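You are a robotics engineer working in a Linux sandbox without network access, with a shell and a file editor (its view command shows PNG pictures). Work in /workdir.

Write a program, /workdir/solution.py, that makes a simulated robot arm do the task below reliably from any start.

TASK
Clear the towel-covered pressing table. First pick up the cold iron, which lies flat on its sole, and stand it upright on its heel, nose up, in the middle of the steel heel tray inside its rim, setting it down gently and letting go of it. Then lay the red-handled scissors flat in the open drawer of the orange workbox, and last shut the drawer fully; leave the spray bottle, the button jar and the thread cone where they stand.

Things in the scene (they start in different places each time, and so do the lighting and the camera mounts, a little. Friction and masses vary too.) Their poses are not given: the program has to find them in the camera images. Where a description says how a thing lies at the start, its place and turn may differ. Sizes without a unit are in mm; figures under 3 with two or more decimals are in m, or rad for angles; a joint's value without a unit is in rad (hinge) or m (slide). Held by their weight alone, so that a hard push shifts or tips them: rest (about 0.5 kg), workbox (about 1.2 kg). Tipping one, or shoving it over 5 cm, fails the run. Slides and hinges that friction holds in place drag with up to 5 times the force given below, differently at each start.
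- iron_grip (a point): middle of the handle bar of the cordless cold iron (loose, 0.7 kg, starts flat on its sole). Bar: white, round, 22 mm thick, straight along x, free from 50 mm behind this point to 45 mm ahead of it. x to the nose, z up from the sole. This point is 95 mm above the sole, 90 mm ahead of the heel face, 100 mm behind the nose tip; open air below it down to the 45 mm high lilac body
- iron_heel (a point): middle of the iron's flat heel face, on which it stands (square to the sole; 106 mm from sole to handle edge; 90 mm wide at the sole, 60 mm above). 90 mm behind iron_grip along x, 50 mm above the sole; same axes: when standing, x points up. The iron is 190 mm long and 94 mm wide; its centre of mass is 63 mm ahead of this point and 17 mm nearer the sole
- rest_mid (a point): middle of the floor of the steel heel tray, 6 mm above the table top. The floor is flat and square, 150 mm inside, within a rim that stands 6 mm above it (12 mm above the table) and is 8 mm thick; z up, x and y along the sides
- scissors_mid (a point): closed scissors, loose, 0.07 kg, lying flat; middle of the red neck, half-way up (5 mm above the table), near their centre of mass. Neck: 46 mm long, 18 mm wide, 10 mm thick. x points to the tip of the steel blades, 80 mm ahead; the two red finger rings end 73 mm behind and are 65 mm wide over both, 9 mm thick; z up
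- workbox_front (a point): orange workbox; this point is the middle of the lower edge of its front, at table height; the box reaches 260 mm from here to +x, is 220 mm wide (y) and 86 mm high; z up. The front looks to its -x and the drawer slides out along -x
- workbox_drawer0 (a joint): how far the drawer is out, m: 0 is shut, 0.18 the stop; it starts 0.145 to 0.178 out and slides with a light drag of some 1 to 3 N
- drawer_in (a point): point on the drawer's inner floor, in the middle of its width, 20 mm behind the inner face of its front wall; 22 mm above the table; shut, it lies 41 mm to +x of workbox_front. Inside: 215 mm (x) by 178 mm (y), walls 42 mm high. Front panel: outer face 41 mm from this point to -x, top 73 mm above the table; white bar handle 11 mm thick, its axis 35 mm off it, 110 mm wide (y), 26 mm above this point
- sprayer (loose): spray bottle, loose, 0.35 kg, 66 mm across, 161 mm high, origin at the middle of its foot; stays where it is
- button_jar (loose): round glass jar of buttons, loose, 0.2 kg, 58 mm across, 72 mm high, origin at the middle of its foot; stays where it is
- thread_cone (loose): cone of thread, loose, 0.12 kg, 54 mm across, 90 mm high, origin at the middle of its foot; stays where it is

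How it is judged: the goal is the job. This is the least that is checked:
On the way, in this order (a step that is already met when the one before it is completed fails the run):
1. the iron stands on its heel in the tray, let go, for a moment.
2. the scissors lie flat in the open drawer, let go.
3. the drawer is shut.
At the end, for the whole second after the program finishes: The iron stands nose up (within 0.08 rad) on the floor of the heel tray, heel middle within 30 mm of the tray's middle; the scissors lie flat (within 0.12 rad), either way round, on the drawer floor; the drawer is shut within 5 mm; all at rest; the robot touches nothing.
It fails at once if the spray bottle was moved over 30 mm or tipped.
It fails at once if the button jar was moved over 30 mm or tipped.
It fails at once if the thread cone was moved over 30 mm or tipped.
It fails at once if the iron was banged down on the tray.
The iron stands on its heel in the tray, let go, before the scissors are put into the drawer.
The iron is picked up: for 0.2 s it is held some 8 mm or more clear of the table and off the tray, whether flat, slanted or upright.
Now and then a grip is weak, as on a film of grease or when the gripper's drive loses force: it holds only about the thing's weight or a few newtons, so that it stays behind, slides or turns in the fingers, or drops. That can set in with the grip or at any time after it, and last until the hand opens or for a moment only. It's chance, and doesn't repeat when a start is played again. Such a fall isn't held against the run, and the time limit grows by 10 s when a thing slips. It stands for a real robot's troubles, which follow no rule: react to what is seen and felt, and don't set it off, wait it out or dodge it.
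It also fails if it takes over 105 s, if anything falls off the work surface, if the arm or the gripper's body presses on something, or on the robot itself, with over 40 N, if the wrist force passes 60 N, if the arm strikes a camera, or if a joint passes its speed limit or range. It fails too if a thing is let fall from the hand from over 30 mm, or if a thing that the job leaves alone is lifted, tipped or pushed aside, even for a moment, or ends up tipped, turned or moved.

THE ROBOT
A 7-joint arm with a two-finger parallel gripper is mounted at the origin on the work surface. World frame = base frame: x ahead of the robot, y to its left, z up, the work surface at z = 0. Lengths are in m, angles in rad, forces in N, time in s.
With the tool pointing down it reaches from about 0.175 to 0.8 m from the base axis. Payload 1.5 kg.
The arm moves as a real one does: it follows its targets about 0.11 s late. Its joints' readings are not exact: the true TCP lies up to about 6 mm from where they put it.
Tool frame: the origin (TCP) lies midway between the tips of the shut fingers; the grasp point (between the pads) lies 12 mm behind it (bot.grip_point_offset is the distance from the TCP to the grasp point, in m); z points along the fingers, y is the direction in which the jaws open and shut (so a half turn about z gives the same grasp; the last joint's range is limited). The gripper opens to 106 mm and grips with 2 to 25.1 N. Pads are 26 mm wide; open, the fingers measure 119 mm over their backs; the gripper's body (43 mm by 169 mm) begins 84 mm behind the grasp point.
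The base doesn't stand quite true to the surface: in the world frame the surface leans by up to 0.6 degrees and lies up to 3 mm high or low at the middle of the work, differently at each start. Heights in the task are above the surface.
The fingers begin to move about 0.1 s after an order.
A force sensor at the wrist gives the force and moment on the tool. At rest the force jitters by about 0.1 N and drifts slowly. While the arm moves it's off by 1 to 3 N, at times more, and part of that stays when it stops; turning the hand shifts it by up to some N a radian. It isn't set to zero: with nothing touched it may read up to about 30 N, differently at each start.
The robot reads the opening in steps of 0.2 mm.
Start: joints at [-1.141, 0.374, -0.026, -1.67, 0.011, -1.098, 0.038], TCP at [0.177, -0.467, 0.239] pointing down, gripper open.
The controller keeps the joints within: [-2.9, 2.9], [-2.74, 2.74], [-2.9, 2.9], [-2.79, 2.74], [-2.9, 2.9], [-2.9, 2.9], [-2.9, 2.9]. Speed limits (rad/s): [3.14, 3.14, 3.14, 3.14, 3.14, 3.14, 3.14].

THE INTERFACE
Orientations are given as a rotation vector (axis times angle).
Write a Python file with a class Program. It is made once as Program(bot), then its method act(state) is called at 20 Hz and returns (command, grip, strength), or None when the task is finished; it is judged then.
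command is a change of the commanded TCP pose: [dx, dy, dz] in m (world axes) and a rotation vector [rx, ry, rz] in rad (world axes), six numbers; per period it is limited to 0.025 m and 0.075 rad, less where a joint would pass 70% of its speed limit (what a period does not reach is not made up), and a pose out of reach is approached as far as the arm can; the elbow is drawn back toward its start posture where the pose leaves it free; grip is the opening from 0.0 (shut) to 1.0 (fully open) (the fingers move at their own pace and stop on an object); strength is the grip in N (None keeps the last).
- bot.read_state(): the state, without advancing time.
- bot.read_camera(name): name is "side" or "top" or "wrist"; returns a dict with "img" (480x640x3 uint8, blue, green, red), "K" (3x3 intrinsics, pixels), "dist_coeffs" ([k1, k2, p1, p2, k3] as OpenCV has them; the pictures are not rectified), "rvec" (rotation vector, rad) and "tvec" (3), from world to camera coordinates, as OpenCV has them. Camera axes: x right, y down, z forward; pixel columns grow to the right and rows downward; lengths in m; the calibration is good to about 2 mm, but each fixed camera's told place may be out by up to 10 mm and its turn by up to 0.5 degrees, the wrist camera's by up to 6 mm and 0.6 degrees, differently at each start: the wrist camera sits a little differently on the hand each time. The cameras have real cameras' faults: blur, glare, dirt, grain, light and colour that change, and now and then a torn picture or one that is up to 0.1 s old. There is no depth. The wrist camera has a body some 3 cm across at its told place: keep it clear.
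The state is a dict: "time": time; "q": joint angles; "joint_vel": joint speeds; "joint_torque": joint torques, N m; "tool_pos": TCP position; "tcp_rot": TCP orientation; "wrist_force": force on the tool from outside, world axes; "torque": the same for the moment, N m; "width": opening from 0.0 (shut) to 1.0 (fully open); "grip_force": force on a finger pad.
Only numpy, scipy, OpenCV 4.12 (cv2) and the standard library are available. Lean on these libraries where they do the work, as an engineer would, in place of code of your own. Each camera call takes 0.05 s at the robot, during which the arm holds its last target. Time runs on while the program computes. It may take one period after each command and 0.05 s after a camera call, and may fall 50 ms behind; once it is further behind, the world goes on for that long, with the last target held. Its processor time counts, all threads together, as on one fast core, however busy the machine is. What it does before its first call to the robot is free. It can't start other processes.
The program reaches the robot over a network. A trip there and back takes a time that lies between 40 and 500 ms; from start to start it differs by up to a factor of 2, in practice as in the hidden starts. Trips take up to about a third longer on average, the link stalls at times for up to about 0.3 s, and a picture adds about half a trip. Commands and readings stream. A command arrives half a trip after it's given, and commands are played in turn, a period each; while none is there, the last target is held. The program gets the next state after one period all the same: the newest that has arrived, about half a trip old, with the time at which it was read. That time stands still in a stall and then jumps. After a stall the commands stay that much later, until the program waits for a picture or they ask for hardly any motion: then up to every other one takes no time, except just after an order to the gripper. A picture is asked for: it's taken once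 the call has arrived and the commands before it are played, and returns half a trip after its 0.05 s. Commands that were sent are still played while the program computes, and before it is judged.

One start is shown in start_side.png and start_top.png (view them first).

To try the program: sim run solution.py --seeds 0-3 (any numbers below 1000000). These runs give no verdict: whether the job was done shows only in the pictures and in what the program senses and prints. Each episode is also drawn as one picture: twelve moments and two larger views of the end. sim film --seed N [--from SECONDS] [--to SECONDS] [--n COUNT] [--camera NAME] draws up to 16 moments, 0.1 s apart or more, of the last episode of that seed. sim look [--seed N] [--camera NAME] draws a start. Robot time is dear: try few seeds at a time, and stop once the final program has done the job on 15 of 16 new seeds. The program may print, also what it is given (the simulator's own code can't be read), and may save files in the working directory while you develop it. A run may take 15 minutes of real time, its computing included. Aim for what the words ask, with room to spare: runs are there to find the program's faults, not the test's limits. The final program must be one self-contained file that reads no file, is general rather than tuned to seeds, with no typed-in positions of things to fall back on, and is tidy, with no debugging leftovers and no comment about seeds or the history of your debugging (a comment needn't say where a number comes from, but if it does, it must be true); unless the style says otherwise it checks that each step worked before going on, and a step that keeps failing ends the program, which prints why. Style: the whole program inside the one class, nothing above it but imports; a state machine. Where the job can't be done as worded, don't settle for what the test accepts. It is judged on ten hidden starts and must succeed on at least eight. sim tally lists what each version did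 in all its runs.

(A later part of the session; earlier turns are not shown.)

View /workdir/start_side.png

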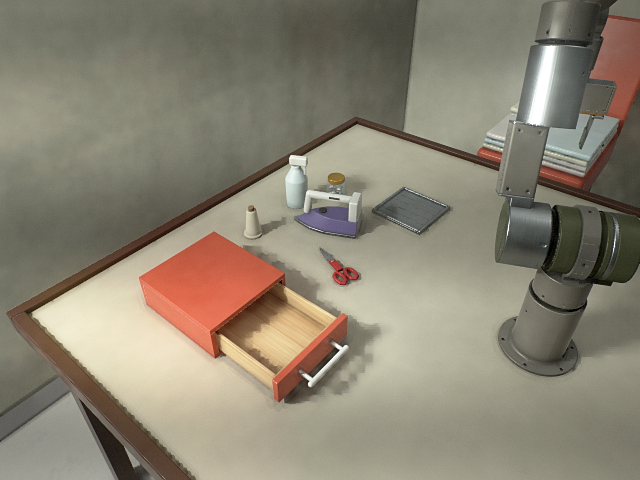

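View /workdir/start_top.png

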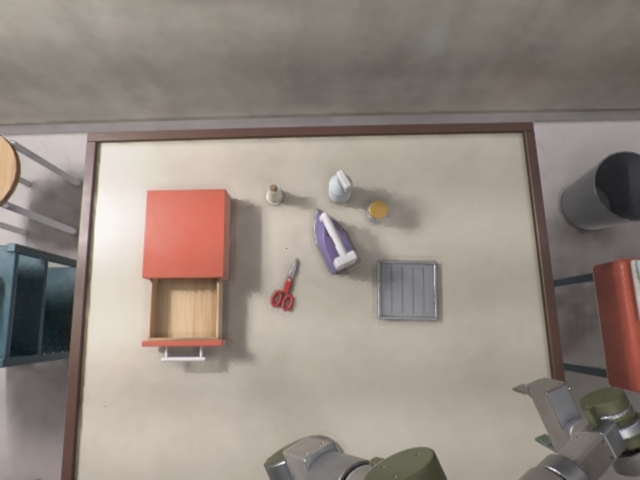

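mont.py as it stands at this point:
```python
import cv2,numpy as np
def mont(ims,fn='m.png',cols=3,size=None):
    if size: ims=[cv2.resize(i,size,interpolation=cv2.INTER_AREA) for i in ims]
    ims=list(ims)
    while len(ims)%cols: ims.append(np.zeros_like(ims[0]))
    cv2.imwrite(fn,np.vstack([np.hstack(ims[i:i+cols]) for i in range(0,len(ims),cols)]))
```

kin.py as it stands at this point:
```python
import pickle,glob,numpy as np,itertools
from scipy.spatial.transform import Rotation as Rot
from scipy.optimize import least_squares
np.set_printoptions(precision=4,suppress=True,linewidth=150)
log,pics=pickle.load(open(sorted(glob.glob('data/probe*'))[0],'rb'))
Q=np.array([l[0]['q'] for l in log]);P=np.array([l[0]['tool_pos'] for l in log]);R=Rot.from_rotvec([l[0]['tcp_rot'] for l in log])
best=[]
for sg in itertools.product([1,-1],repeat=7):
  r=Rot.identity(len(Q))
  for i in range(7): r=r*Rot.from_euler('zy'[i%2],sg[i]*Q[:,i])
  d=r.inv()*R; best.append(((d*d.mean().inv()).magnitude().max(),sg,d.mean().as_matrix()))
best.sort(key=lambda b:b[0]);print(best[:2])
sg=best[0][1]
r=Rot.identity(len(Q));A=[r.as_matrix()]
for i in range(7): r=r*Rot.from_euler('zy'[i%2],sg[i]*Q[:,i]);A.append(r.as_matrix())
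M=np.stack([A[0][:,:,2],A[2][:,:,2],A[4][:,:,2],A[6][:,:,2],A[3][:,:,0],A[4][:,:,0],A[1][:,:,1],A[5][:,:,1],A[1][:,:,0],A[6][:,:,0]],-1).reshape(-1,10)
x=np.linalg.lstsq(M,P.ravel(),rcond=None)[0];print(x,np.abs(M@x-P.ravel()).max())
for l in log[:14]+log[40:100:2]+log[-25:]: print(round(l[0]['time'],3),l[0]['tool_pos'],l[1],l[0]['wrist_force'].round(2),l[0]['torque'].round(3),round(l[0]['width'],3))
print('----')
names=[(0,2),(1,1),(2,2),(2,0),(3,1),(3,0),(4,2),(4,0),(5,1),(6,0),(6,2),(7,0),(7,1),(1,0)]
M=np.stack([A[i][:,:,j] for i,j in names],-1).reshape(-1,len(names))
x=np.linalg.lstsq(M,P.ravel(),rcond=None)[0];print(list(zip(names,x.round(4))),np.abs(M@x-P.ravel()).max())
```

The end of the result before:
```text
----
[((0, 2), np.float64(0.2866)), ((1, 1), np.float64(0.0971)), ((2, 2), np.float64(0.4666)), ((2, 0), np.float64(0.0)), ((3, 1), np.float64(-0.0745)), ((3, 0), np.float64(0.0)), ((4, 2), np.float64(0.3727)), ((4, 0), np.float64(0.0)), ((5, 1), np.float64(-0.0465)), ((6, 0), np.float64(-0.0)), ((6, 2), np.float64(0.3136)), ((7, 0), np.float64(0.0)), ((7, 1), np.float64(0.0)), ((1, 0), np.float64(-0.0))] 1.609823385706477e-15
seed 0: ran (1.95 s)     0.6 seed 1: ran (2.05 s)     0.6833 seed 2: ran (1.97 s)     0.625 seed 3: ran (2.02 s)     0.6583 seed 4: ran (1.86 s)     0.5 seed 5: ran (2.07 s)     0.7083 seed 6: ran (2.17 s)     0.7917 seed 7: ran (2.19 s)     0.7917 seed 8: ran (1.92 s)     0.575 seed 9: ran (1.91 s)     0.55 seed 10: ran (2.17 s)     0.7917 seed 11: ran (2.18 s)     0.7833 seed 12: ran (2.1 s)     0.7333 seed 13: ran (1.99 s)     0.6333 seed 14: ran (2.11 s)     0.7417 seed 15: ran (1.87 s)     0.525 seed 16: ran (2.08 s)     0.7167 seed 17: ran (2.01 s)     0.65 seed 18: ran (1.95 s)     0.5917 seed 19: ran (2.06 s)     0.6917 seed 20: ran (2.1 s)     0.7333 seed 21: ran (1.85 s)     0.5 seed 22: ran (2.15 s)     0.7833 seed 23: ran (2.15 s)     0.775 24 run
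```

```bash
cd /workdir; python3 -c "
import pickle,glob,numpy as np,cv2
from mont import mont
D=[pickle.load(open(f,'rb')) for f in sorted(glob.glob('data/start*'))]
mont([d['top']['img'][110:370,70:540] for d in D],cols=4)
mont([d['wrist']['img'][200:,140:620] for d in D],'m2.png',cols=4)
"
```

View /workdir/m.png

View /workdir/m2.png

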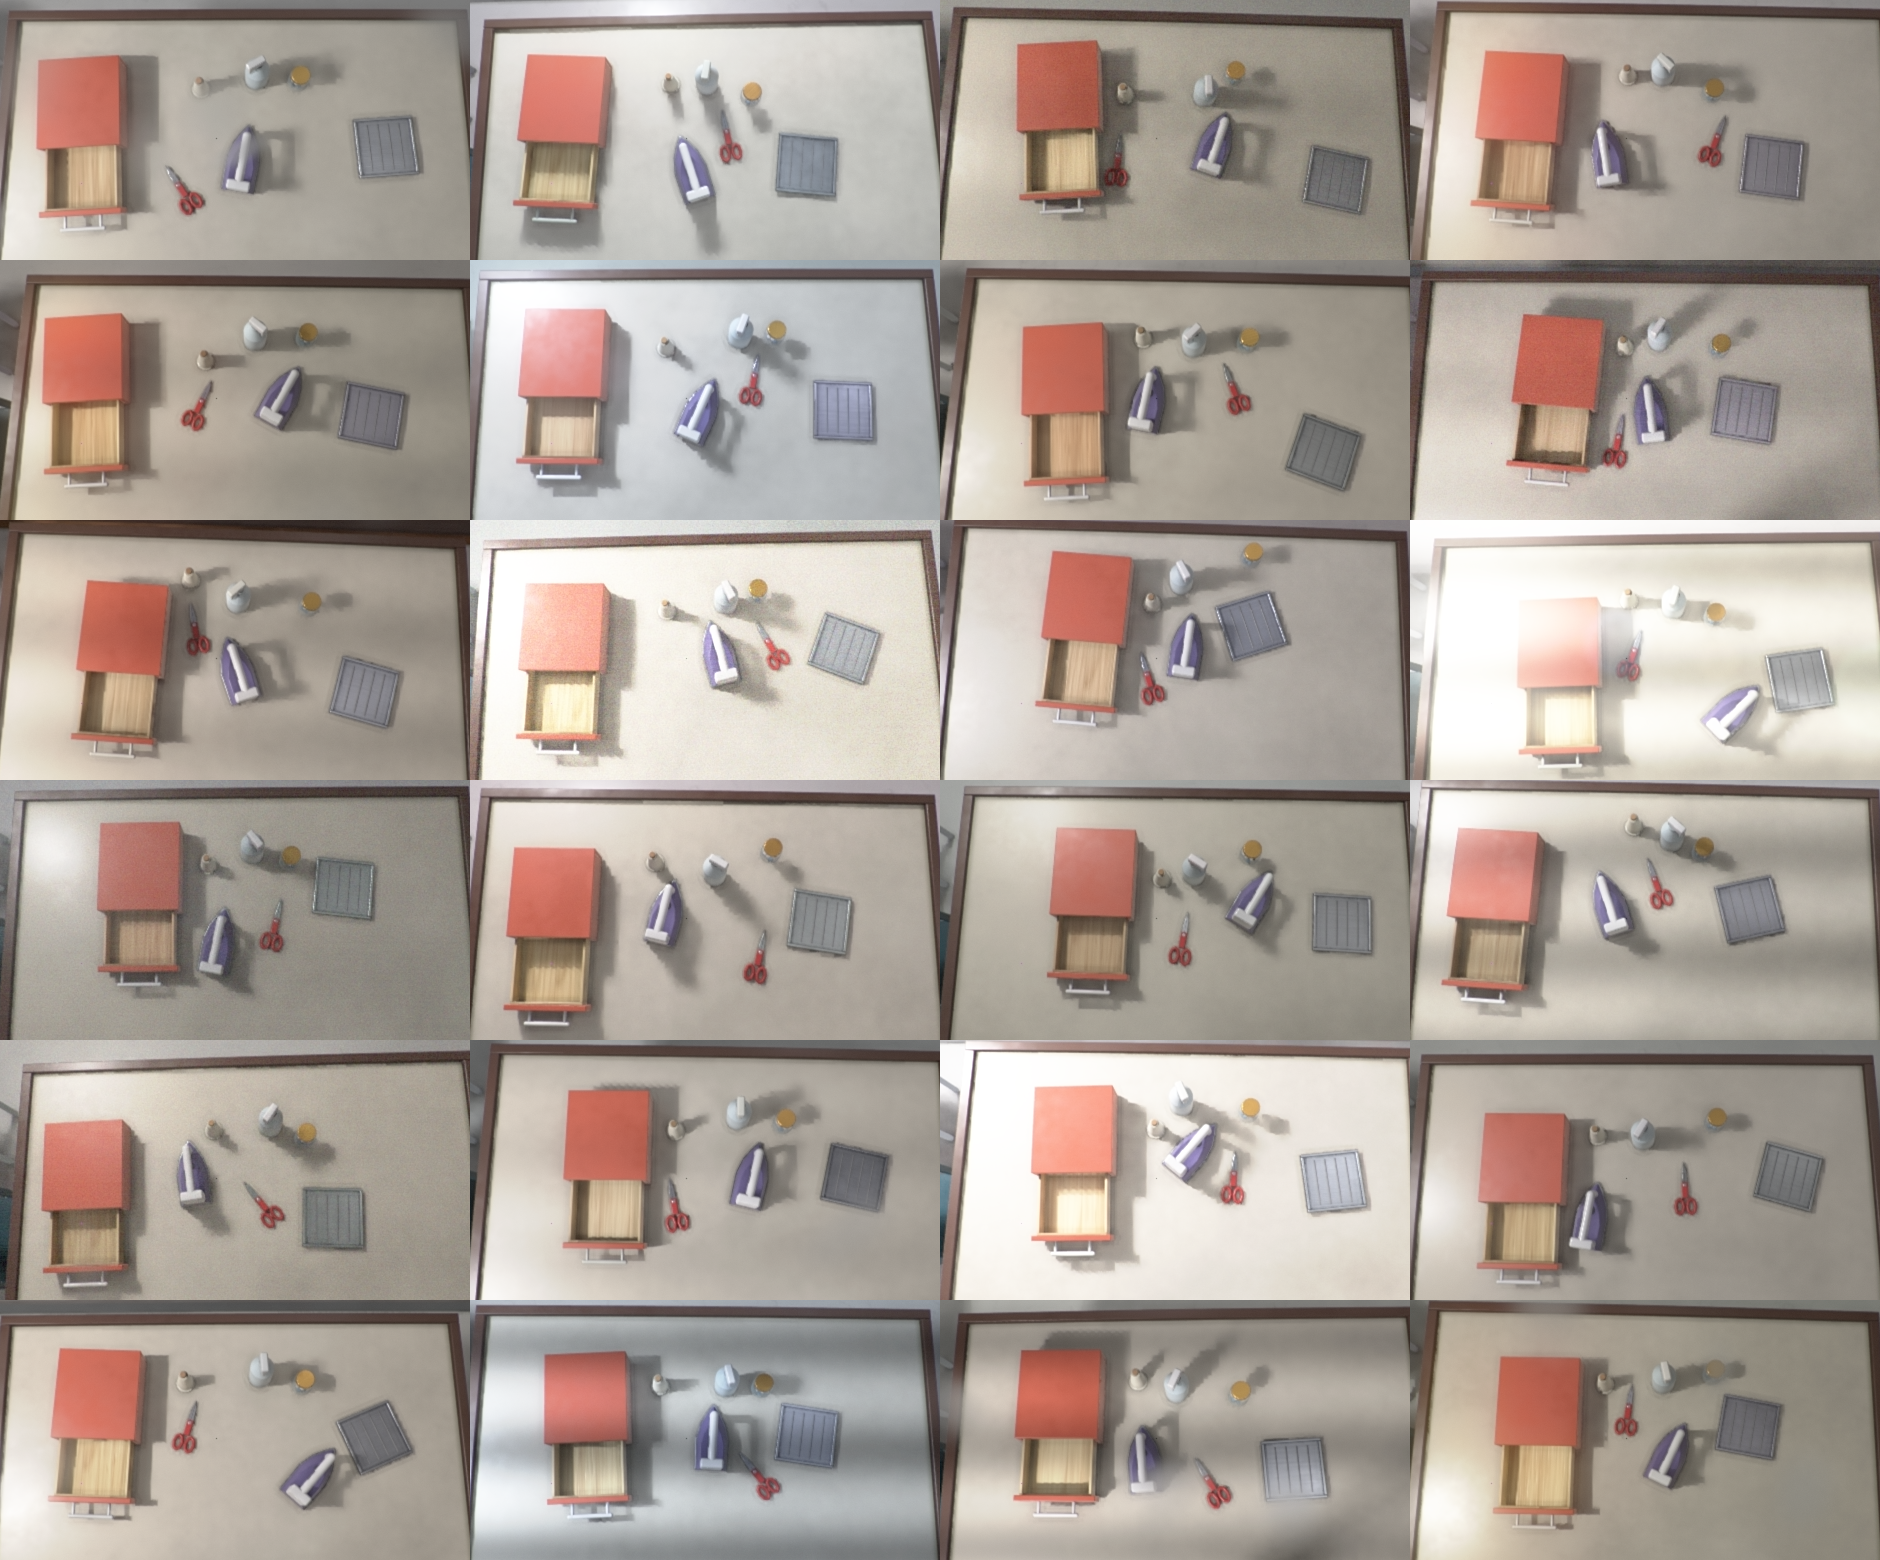

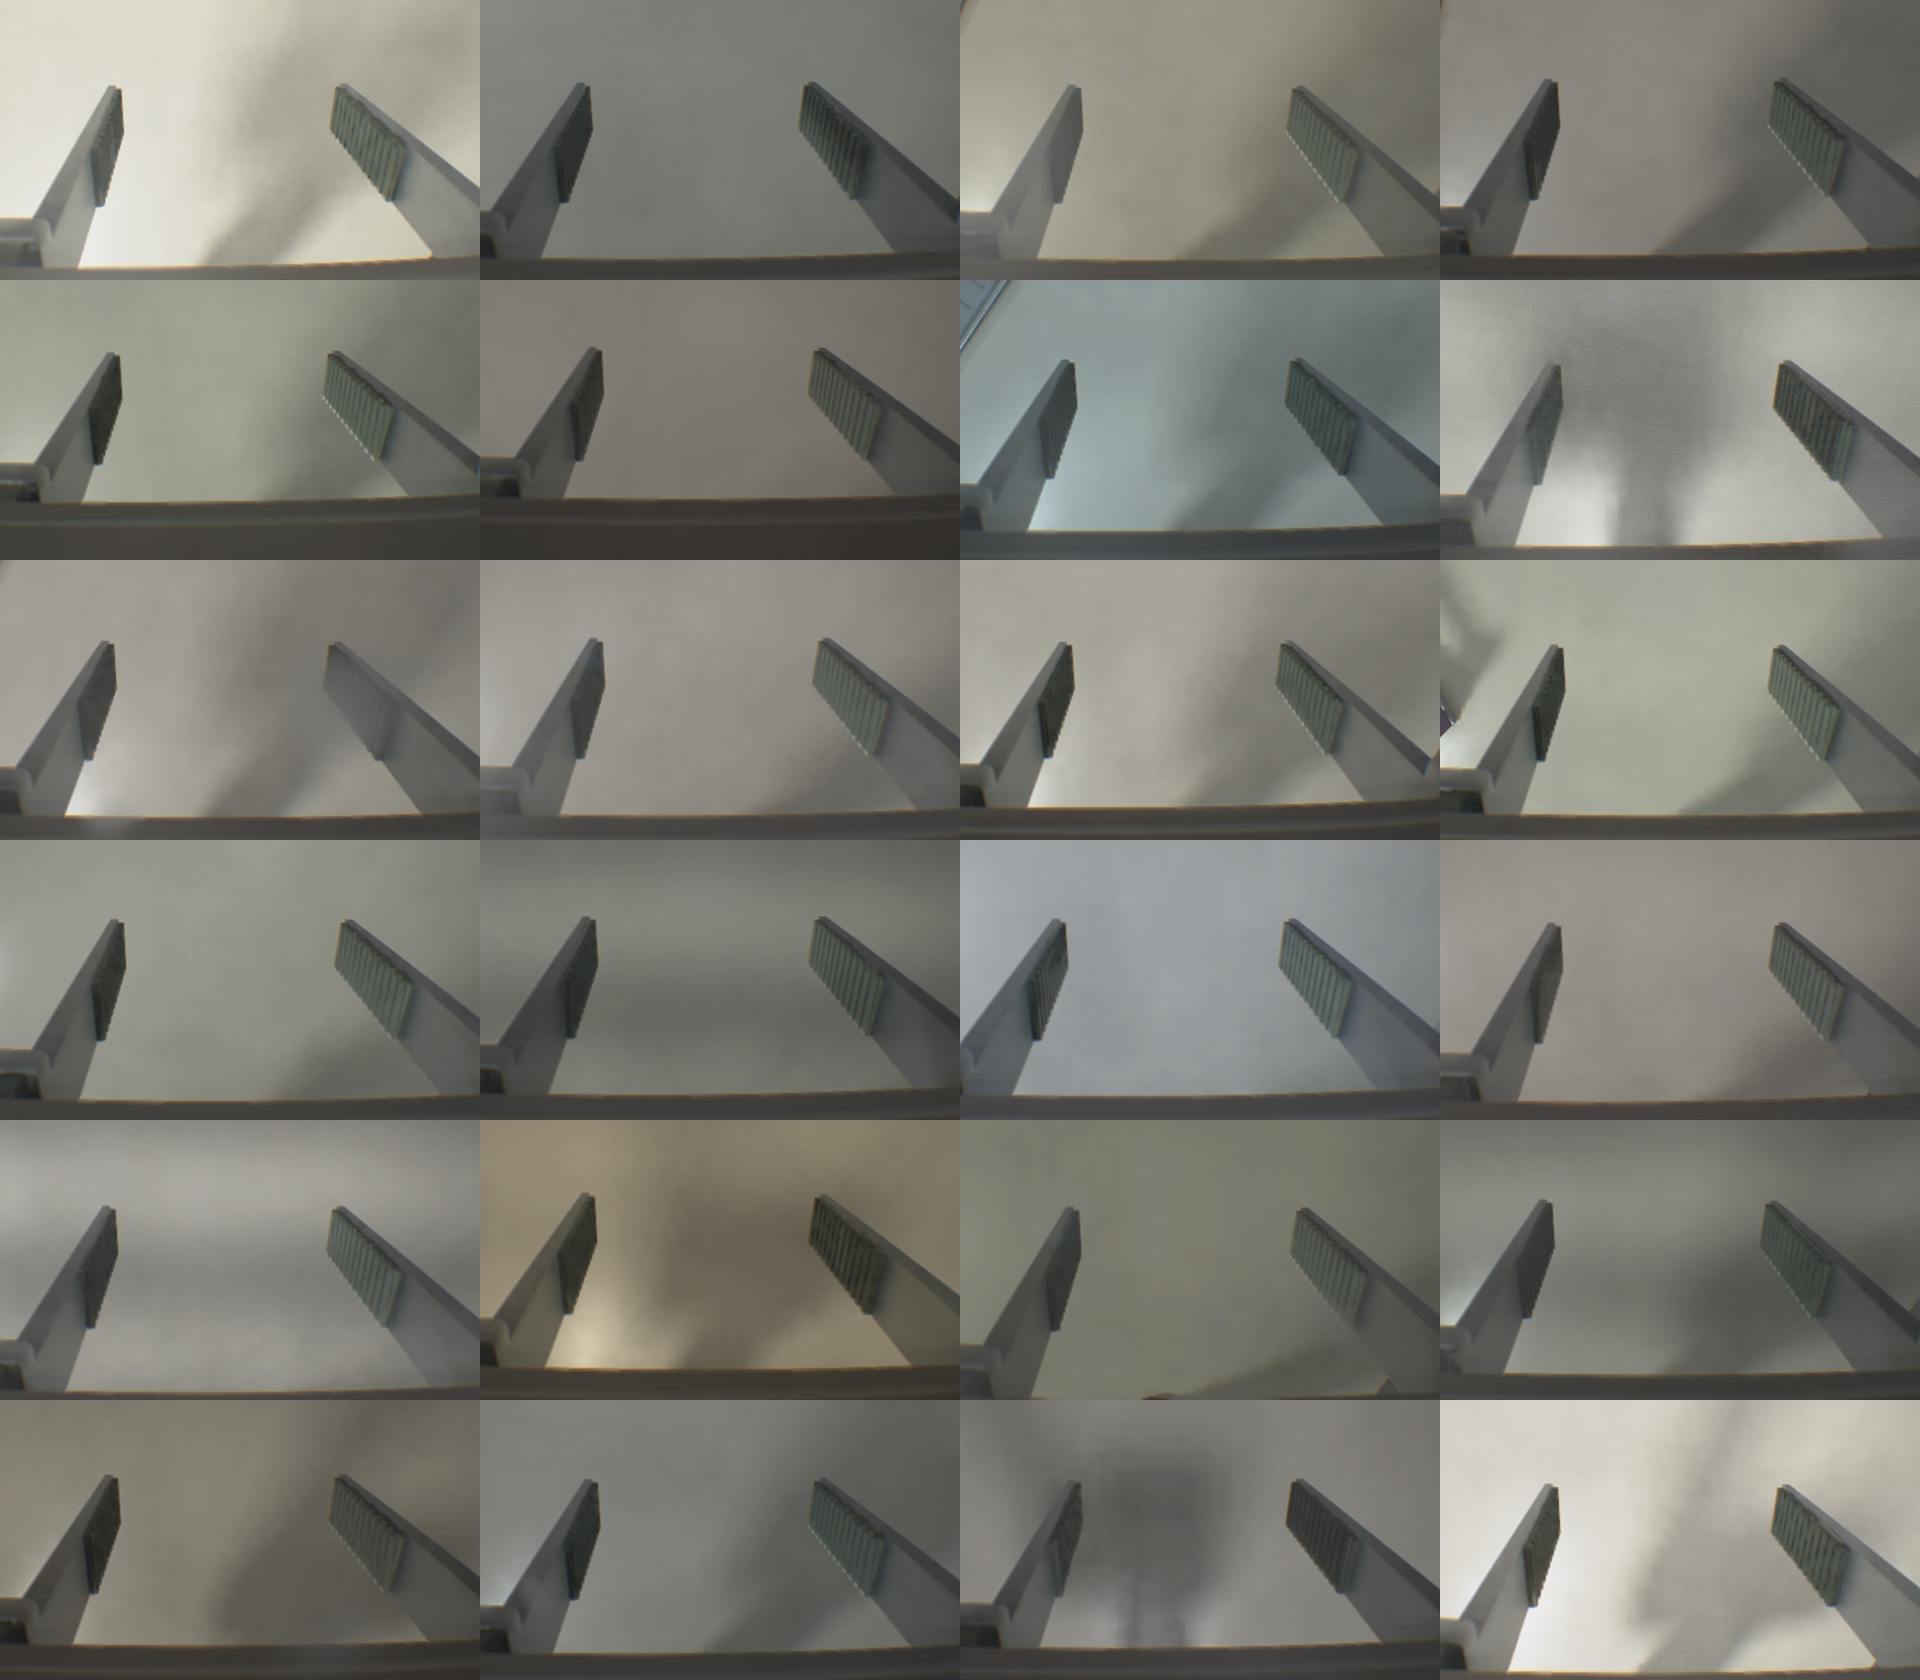

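```bash
cd /workdir; cat > rect.py <<'E'
import pickle,glob,numpy as np,cv2
from mont import mont
def rect(c,x,y,yaw,z,half=.11,res=.00035):
    g=np.arange(-half,half,res);U,V=np.meshgrid(g,-g)
    P=np.stack([x+U*np.cos(yaw)-V*np.sin(yaw),y+U*np.sin(yaw)+V*np.cos(yaw),0*U+z],-1)
    uv=cv2.projectPoints(P.reshape(-1,3),np.array(c['rvec']),np.array(c['tvec']),np.array(c['K']),np.array(c['dist_coeffs']))[0].reshape(*U.shape,2).astype('f4')
    im=cv2.remap(c['img'],uv,None,cv2.INTER_CUBIC)
    for k in range(-100,101,20):
        p=int((k/1000+half)/res);o=im.copy();cv2.line(o,(p,0),(p,999),(0,160,0),1);cv2.line(o,(0,p),(999,p),(0,160,0),1);im=cv2.addWeighted(im,.7,o,.3,0);cv2.putText(im,str(k),(p,12),0,.4,(0,0,0));cv2.putText(im,str(-k),(0,p),0,.4,(0,0,0))
    return im
def back(c,u,z):
    R=cv2.Rodrigues(np.array(c['rvec']))[0];C=-R.T@np.ravel(c['tvec']);n=cv2.undistortPoints(np.array([[u]],'f8'),np.array(c['K']),np.array(c['dist_coeffs'])).ravel();d=R.T@np.r_[n,1];return C+d*(z-C[2])/d[2]
if __name__=='__main__':
  log,pics=pickle.load(open(sorted(glob.glob('data/probe*'))[0],'rb'))
  w=[c for n,c,st in pics if n=='wrist']
  c=w[3]
  tip=back(c,(359,31),.005);h=back(c,(333,215),.106);print(tip,h,np.linalg.norm(tip[:2]-h[:2]))
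  yaw=np.arctan2(*(tip-h)[1::-1]);m=h+.09*np.array([np.cos(yaw),np.sin(yaw),0])
  ims=[rect(c,m[0],m[1],yaw,z) for z in(.005,.045,.1)]
  c=w[6];a=back(c,(102,22),.005);b=back(c,(221,128),.005);yaw=np.arctan2(*(a-b)[1::-1]);m=a-.08*np.array([np.cos(yaw),np.sin(yaw),0]);print(m,yaw)
  ims+=[rect(c,m[0],m[1],yaw,.005),rect(w[3],m[0],m[1],yaw,.005)]
  ims.append(cv2.resize(w[0]['img'][270:480,100:310],ims[0].shape[:2],interpolation=cv2.INTER_CUBIC))
  mont(ims)
  c=w[0]
  st=[st for n,c,st in pics if n=='wrist'][0]
  from scipy.spatial.transform import Rotation as Rot
  T=Rot.from_rotvec(st['tcp_rot']).as_matrix();R=cv2.Rodrigues(np.array(c['rvec']))[0]@T;t=np.ravel(c['tvec'])+cv2.Rodrigues(np.array(c['rvec']))[0]@st['tool_pos'];C=-R.T@t
  def ray(u): return R.T@np.r_[cv2.undistortPoints(np.array([[u]],'f8'),np.array(c['K']),np.array(c['dist_coeffs'])).ravel(),1]
  for u,y in[((261,289),-.053),((263,331),-.053),((244,405),-.053),((238,351),-.053),((475,288),.053),((471,329),.053),((529,401),.053),((540,345),.053)]:
    d=ray(u);print(u,((C+d*(y-C[1])/d[1])*1000).round(1))
  for u,x in[((249,287),.013),((255,286),.013),((483,284),.013),((174,418),.013),((76,418),.015),((188,420),.015),((300,467),.0215)]:
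    d=ray(u);print(u,((C+d*(x-C[0])/d[0])*1000).round(1))
E
python3 rect.py
```

View /workdir/m.png

```text
[ 0.61949907 -0.02822049  0.005     ] [0.42677205 0.00396851 0.106     ] 0.1953966119885968
[0.43739825 0.16351228 0.005     ] 0.658794033699249
(261, 289) [  1.6 -53.   12.6]
(263, 331) [-23.4 -53.   11.6]
(244, 405) [-27.1 -53.  -39.7]
(238, 351) [  0.4 -53.  -41.5]
(475, 288) [11.9 53.  -8.8]
(471, 329) [ -8.8  53.  -10.8]
(529, 401) [ -8.2  53.  -59.3]
(540, 345) [ 13.7  53.  -58.3]
(249, 287) [ 13.  -54.3  -9.9]
(255, 286) [ 13.  -51.7  -8.8]
(483, 284) [13.  57.7 -6.8]
(174, 418) [ 13.  -57.5 -87.7]
(76, 418) [ 15.  -80.4 -90.7]
(188, 420) [ 15.  -52.7 -90.2]
(300, 467) [  21.5  -24.7 -107.4]
```

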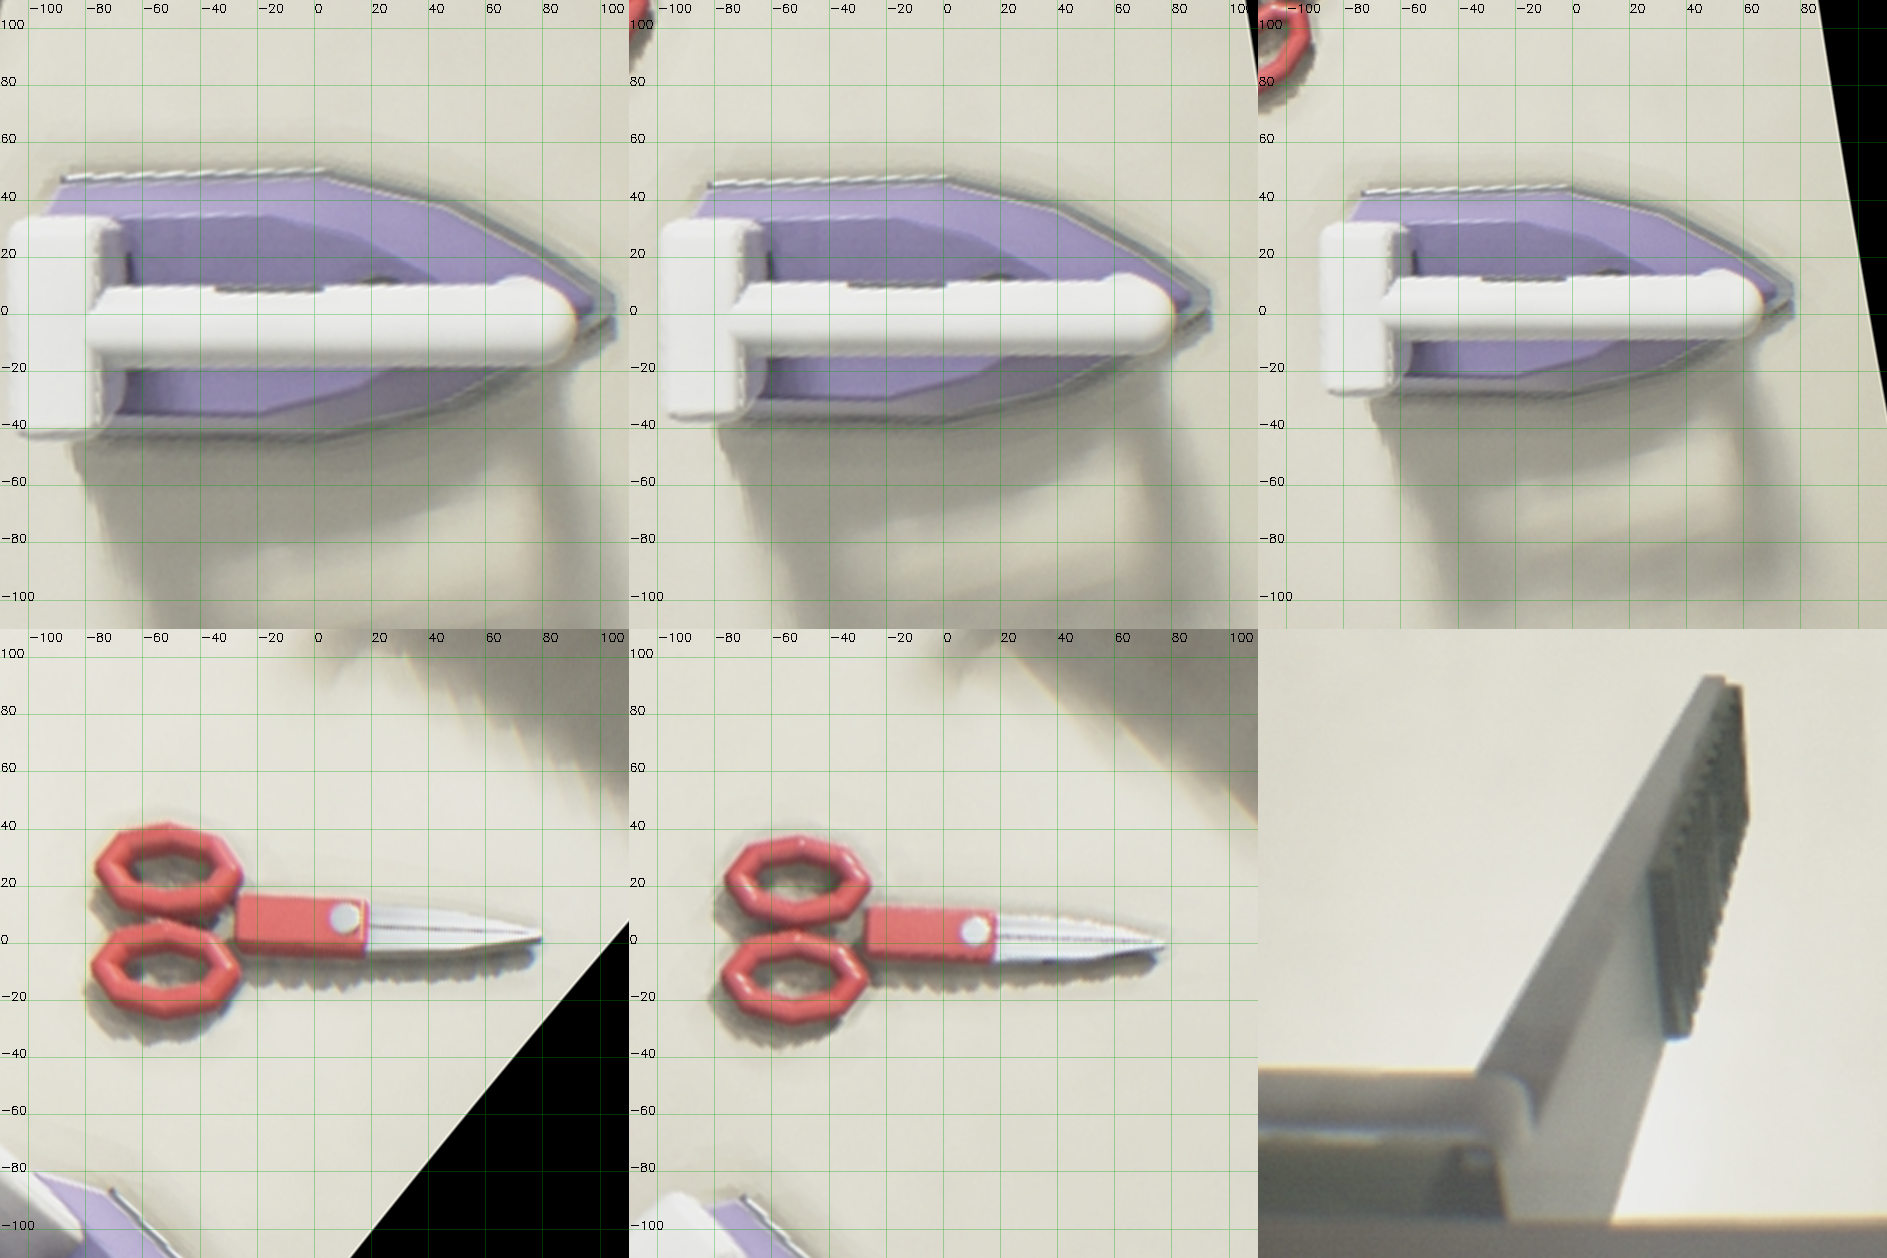

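```bash
cd /workdir; cat > feat.py <<'E'
import pickle,glob,numpy as np,cv2
from mont import mont
D=[pickle.load(open(f,'rb')) for f in sorted(glob.glob('data/start*'))]
for nm,sl,fn in(('top',np.s_[130:370,90:520],'m.png'),('side',np.s_[110:420,60:500],'m2.png')):
  o=[]
  for d in D:
    im=cv2.GaussianBlur(d[nm]['img'][sl].astype('f4'),(0,0),1)
    im/=np.median(im[im.shape[0]//3:].reshape(-1,3),0)
    s=im.mean(2,keepdims=True)+.05
    o.append(np.clip(128+(im-s+.05)/s*500,0,255).astype('u1'))
  mont(o,fn,cols=4)
E
python3 feat.py
```

View /workdir/m.png

View /workdir/m2.png

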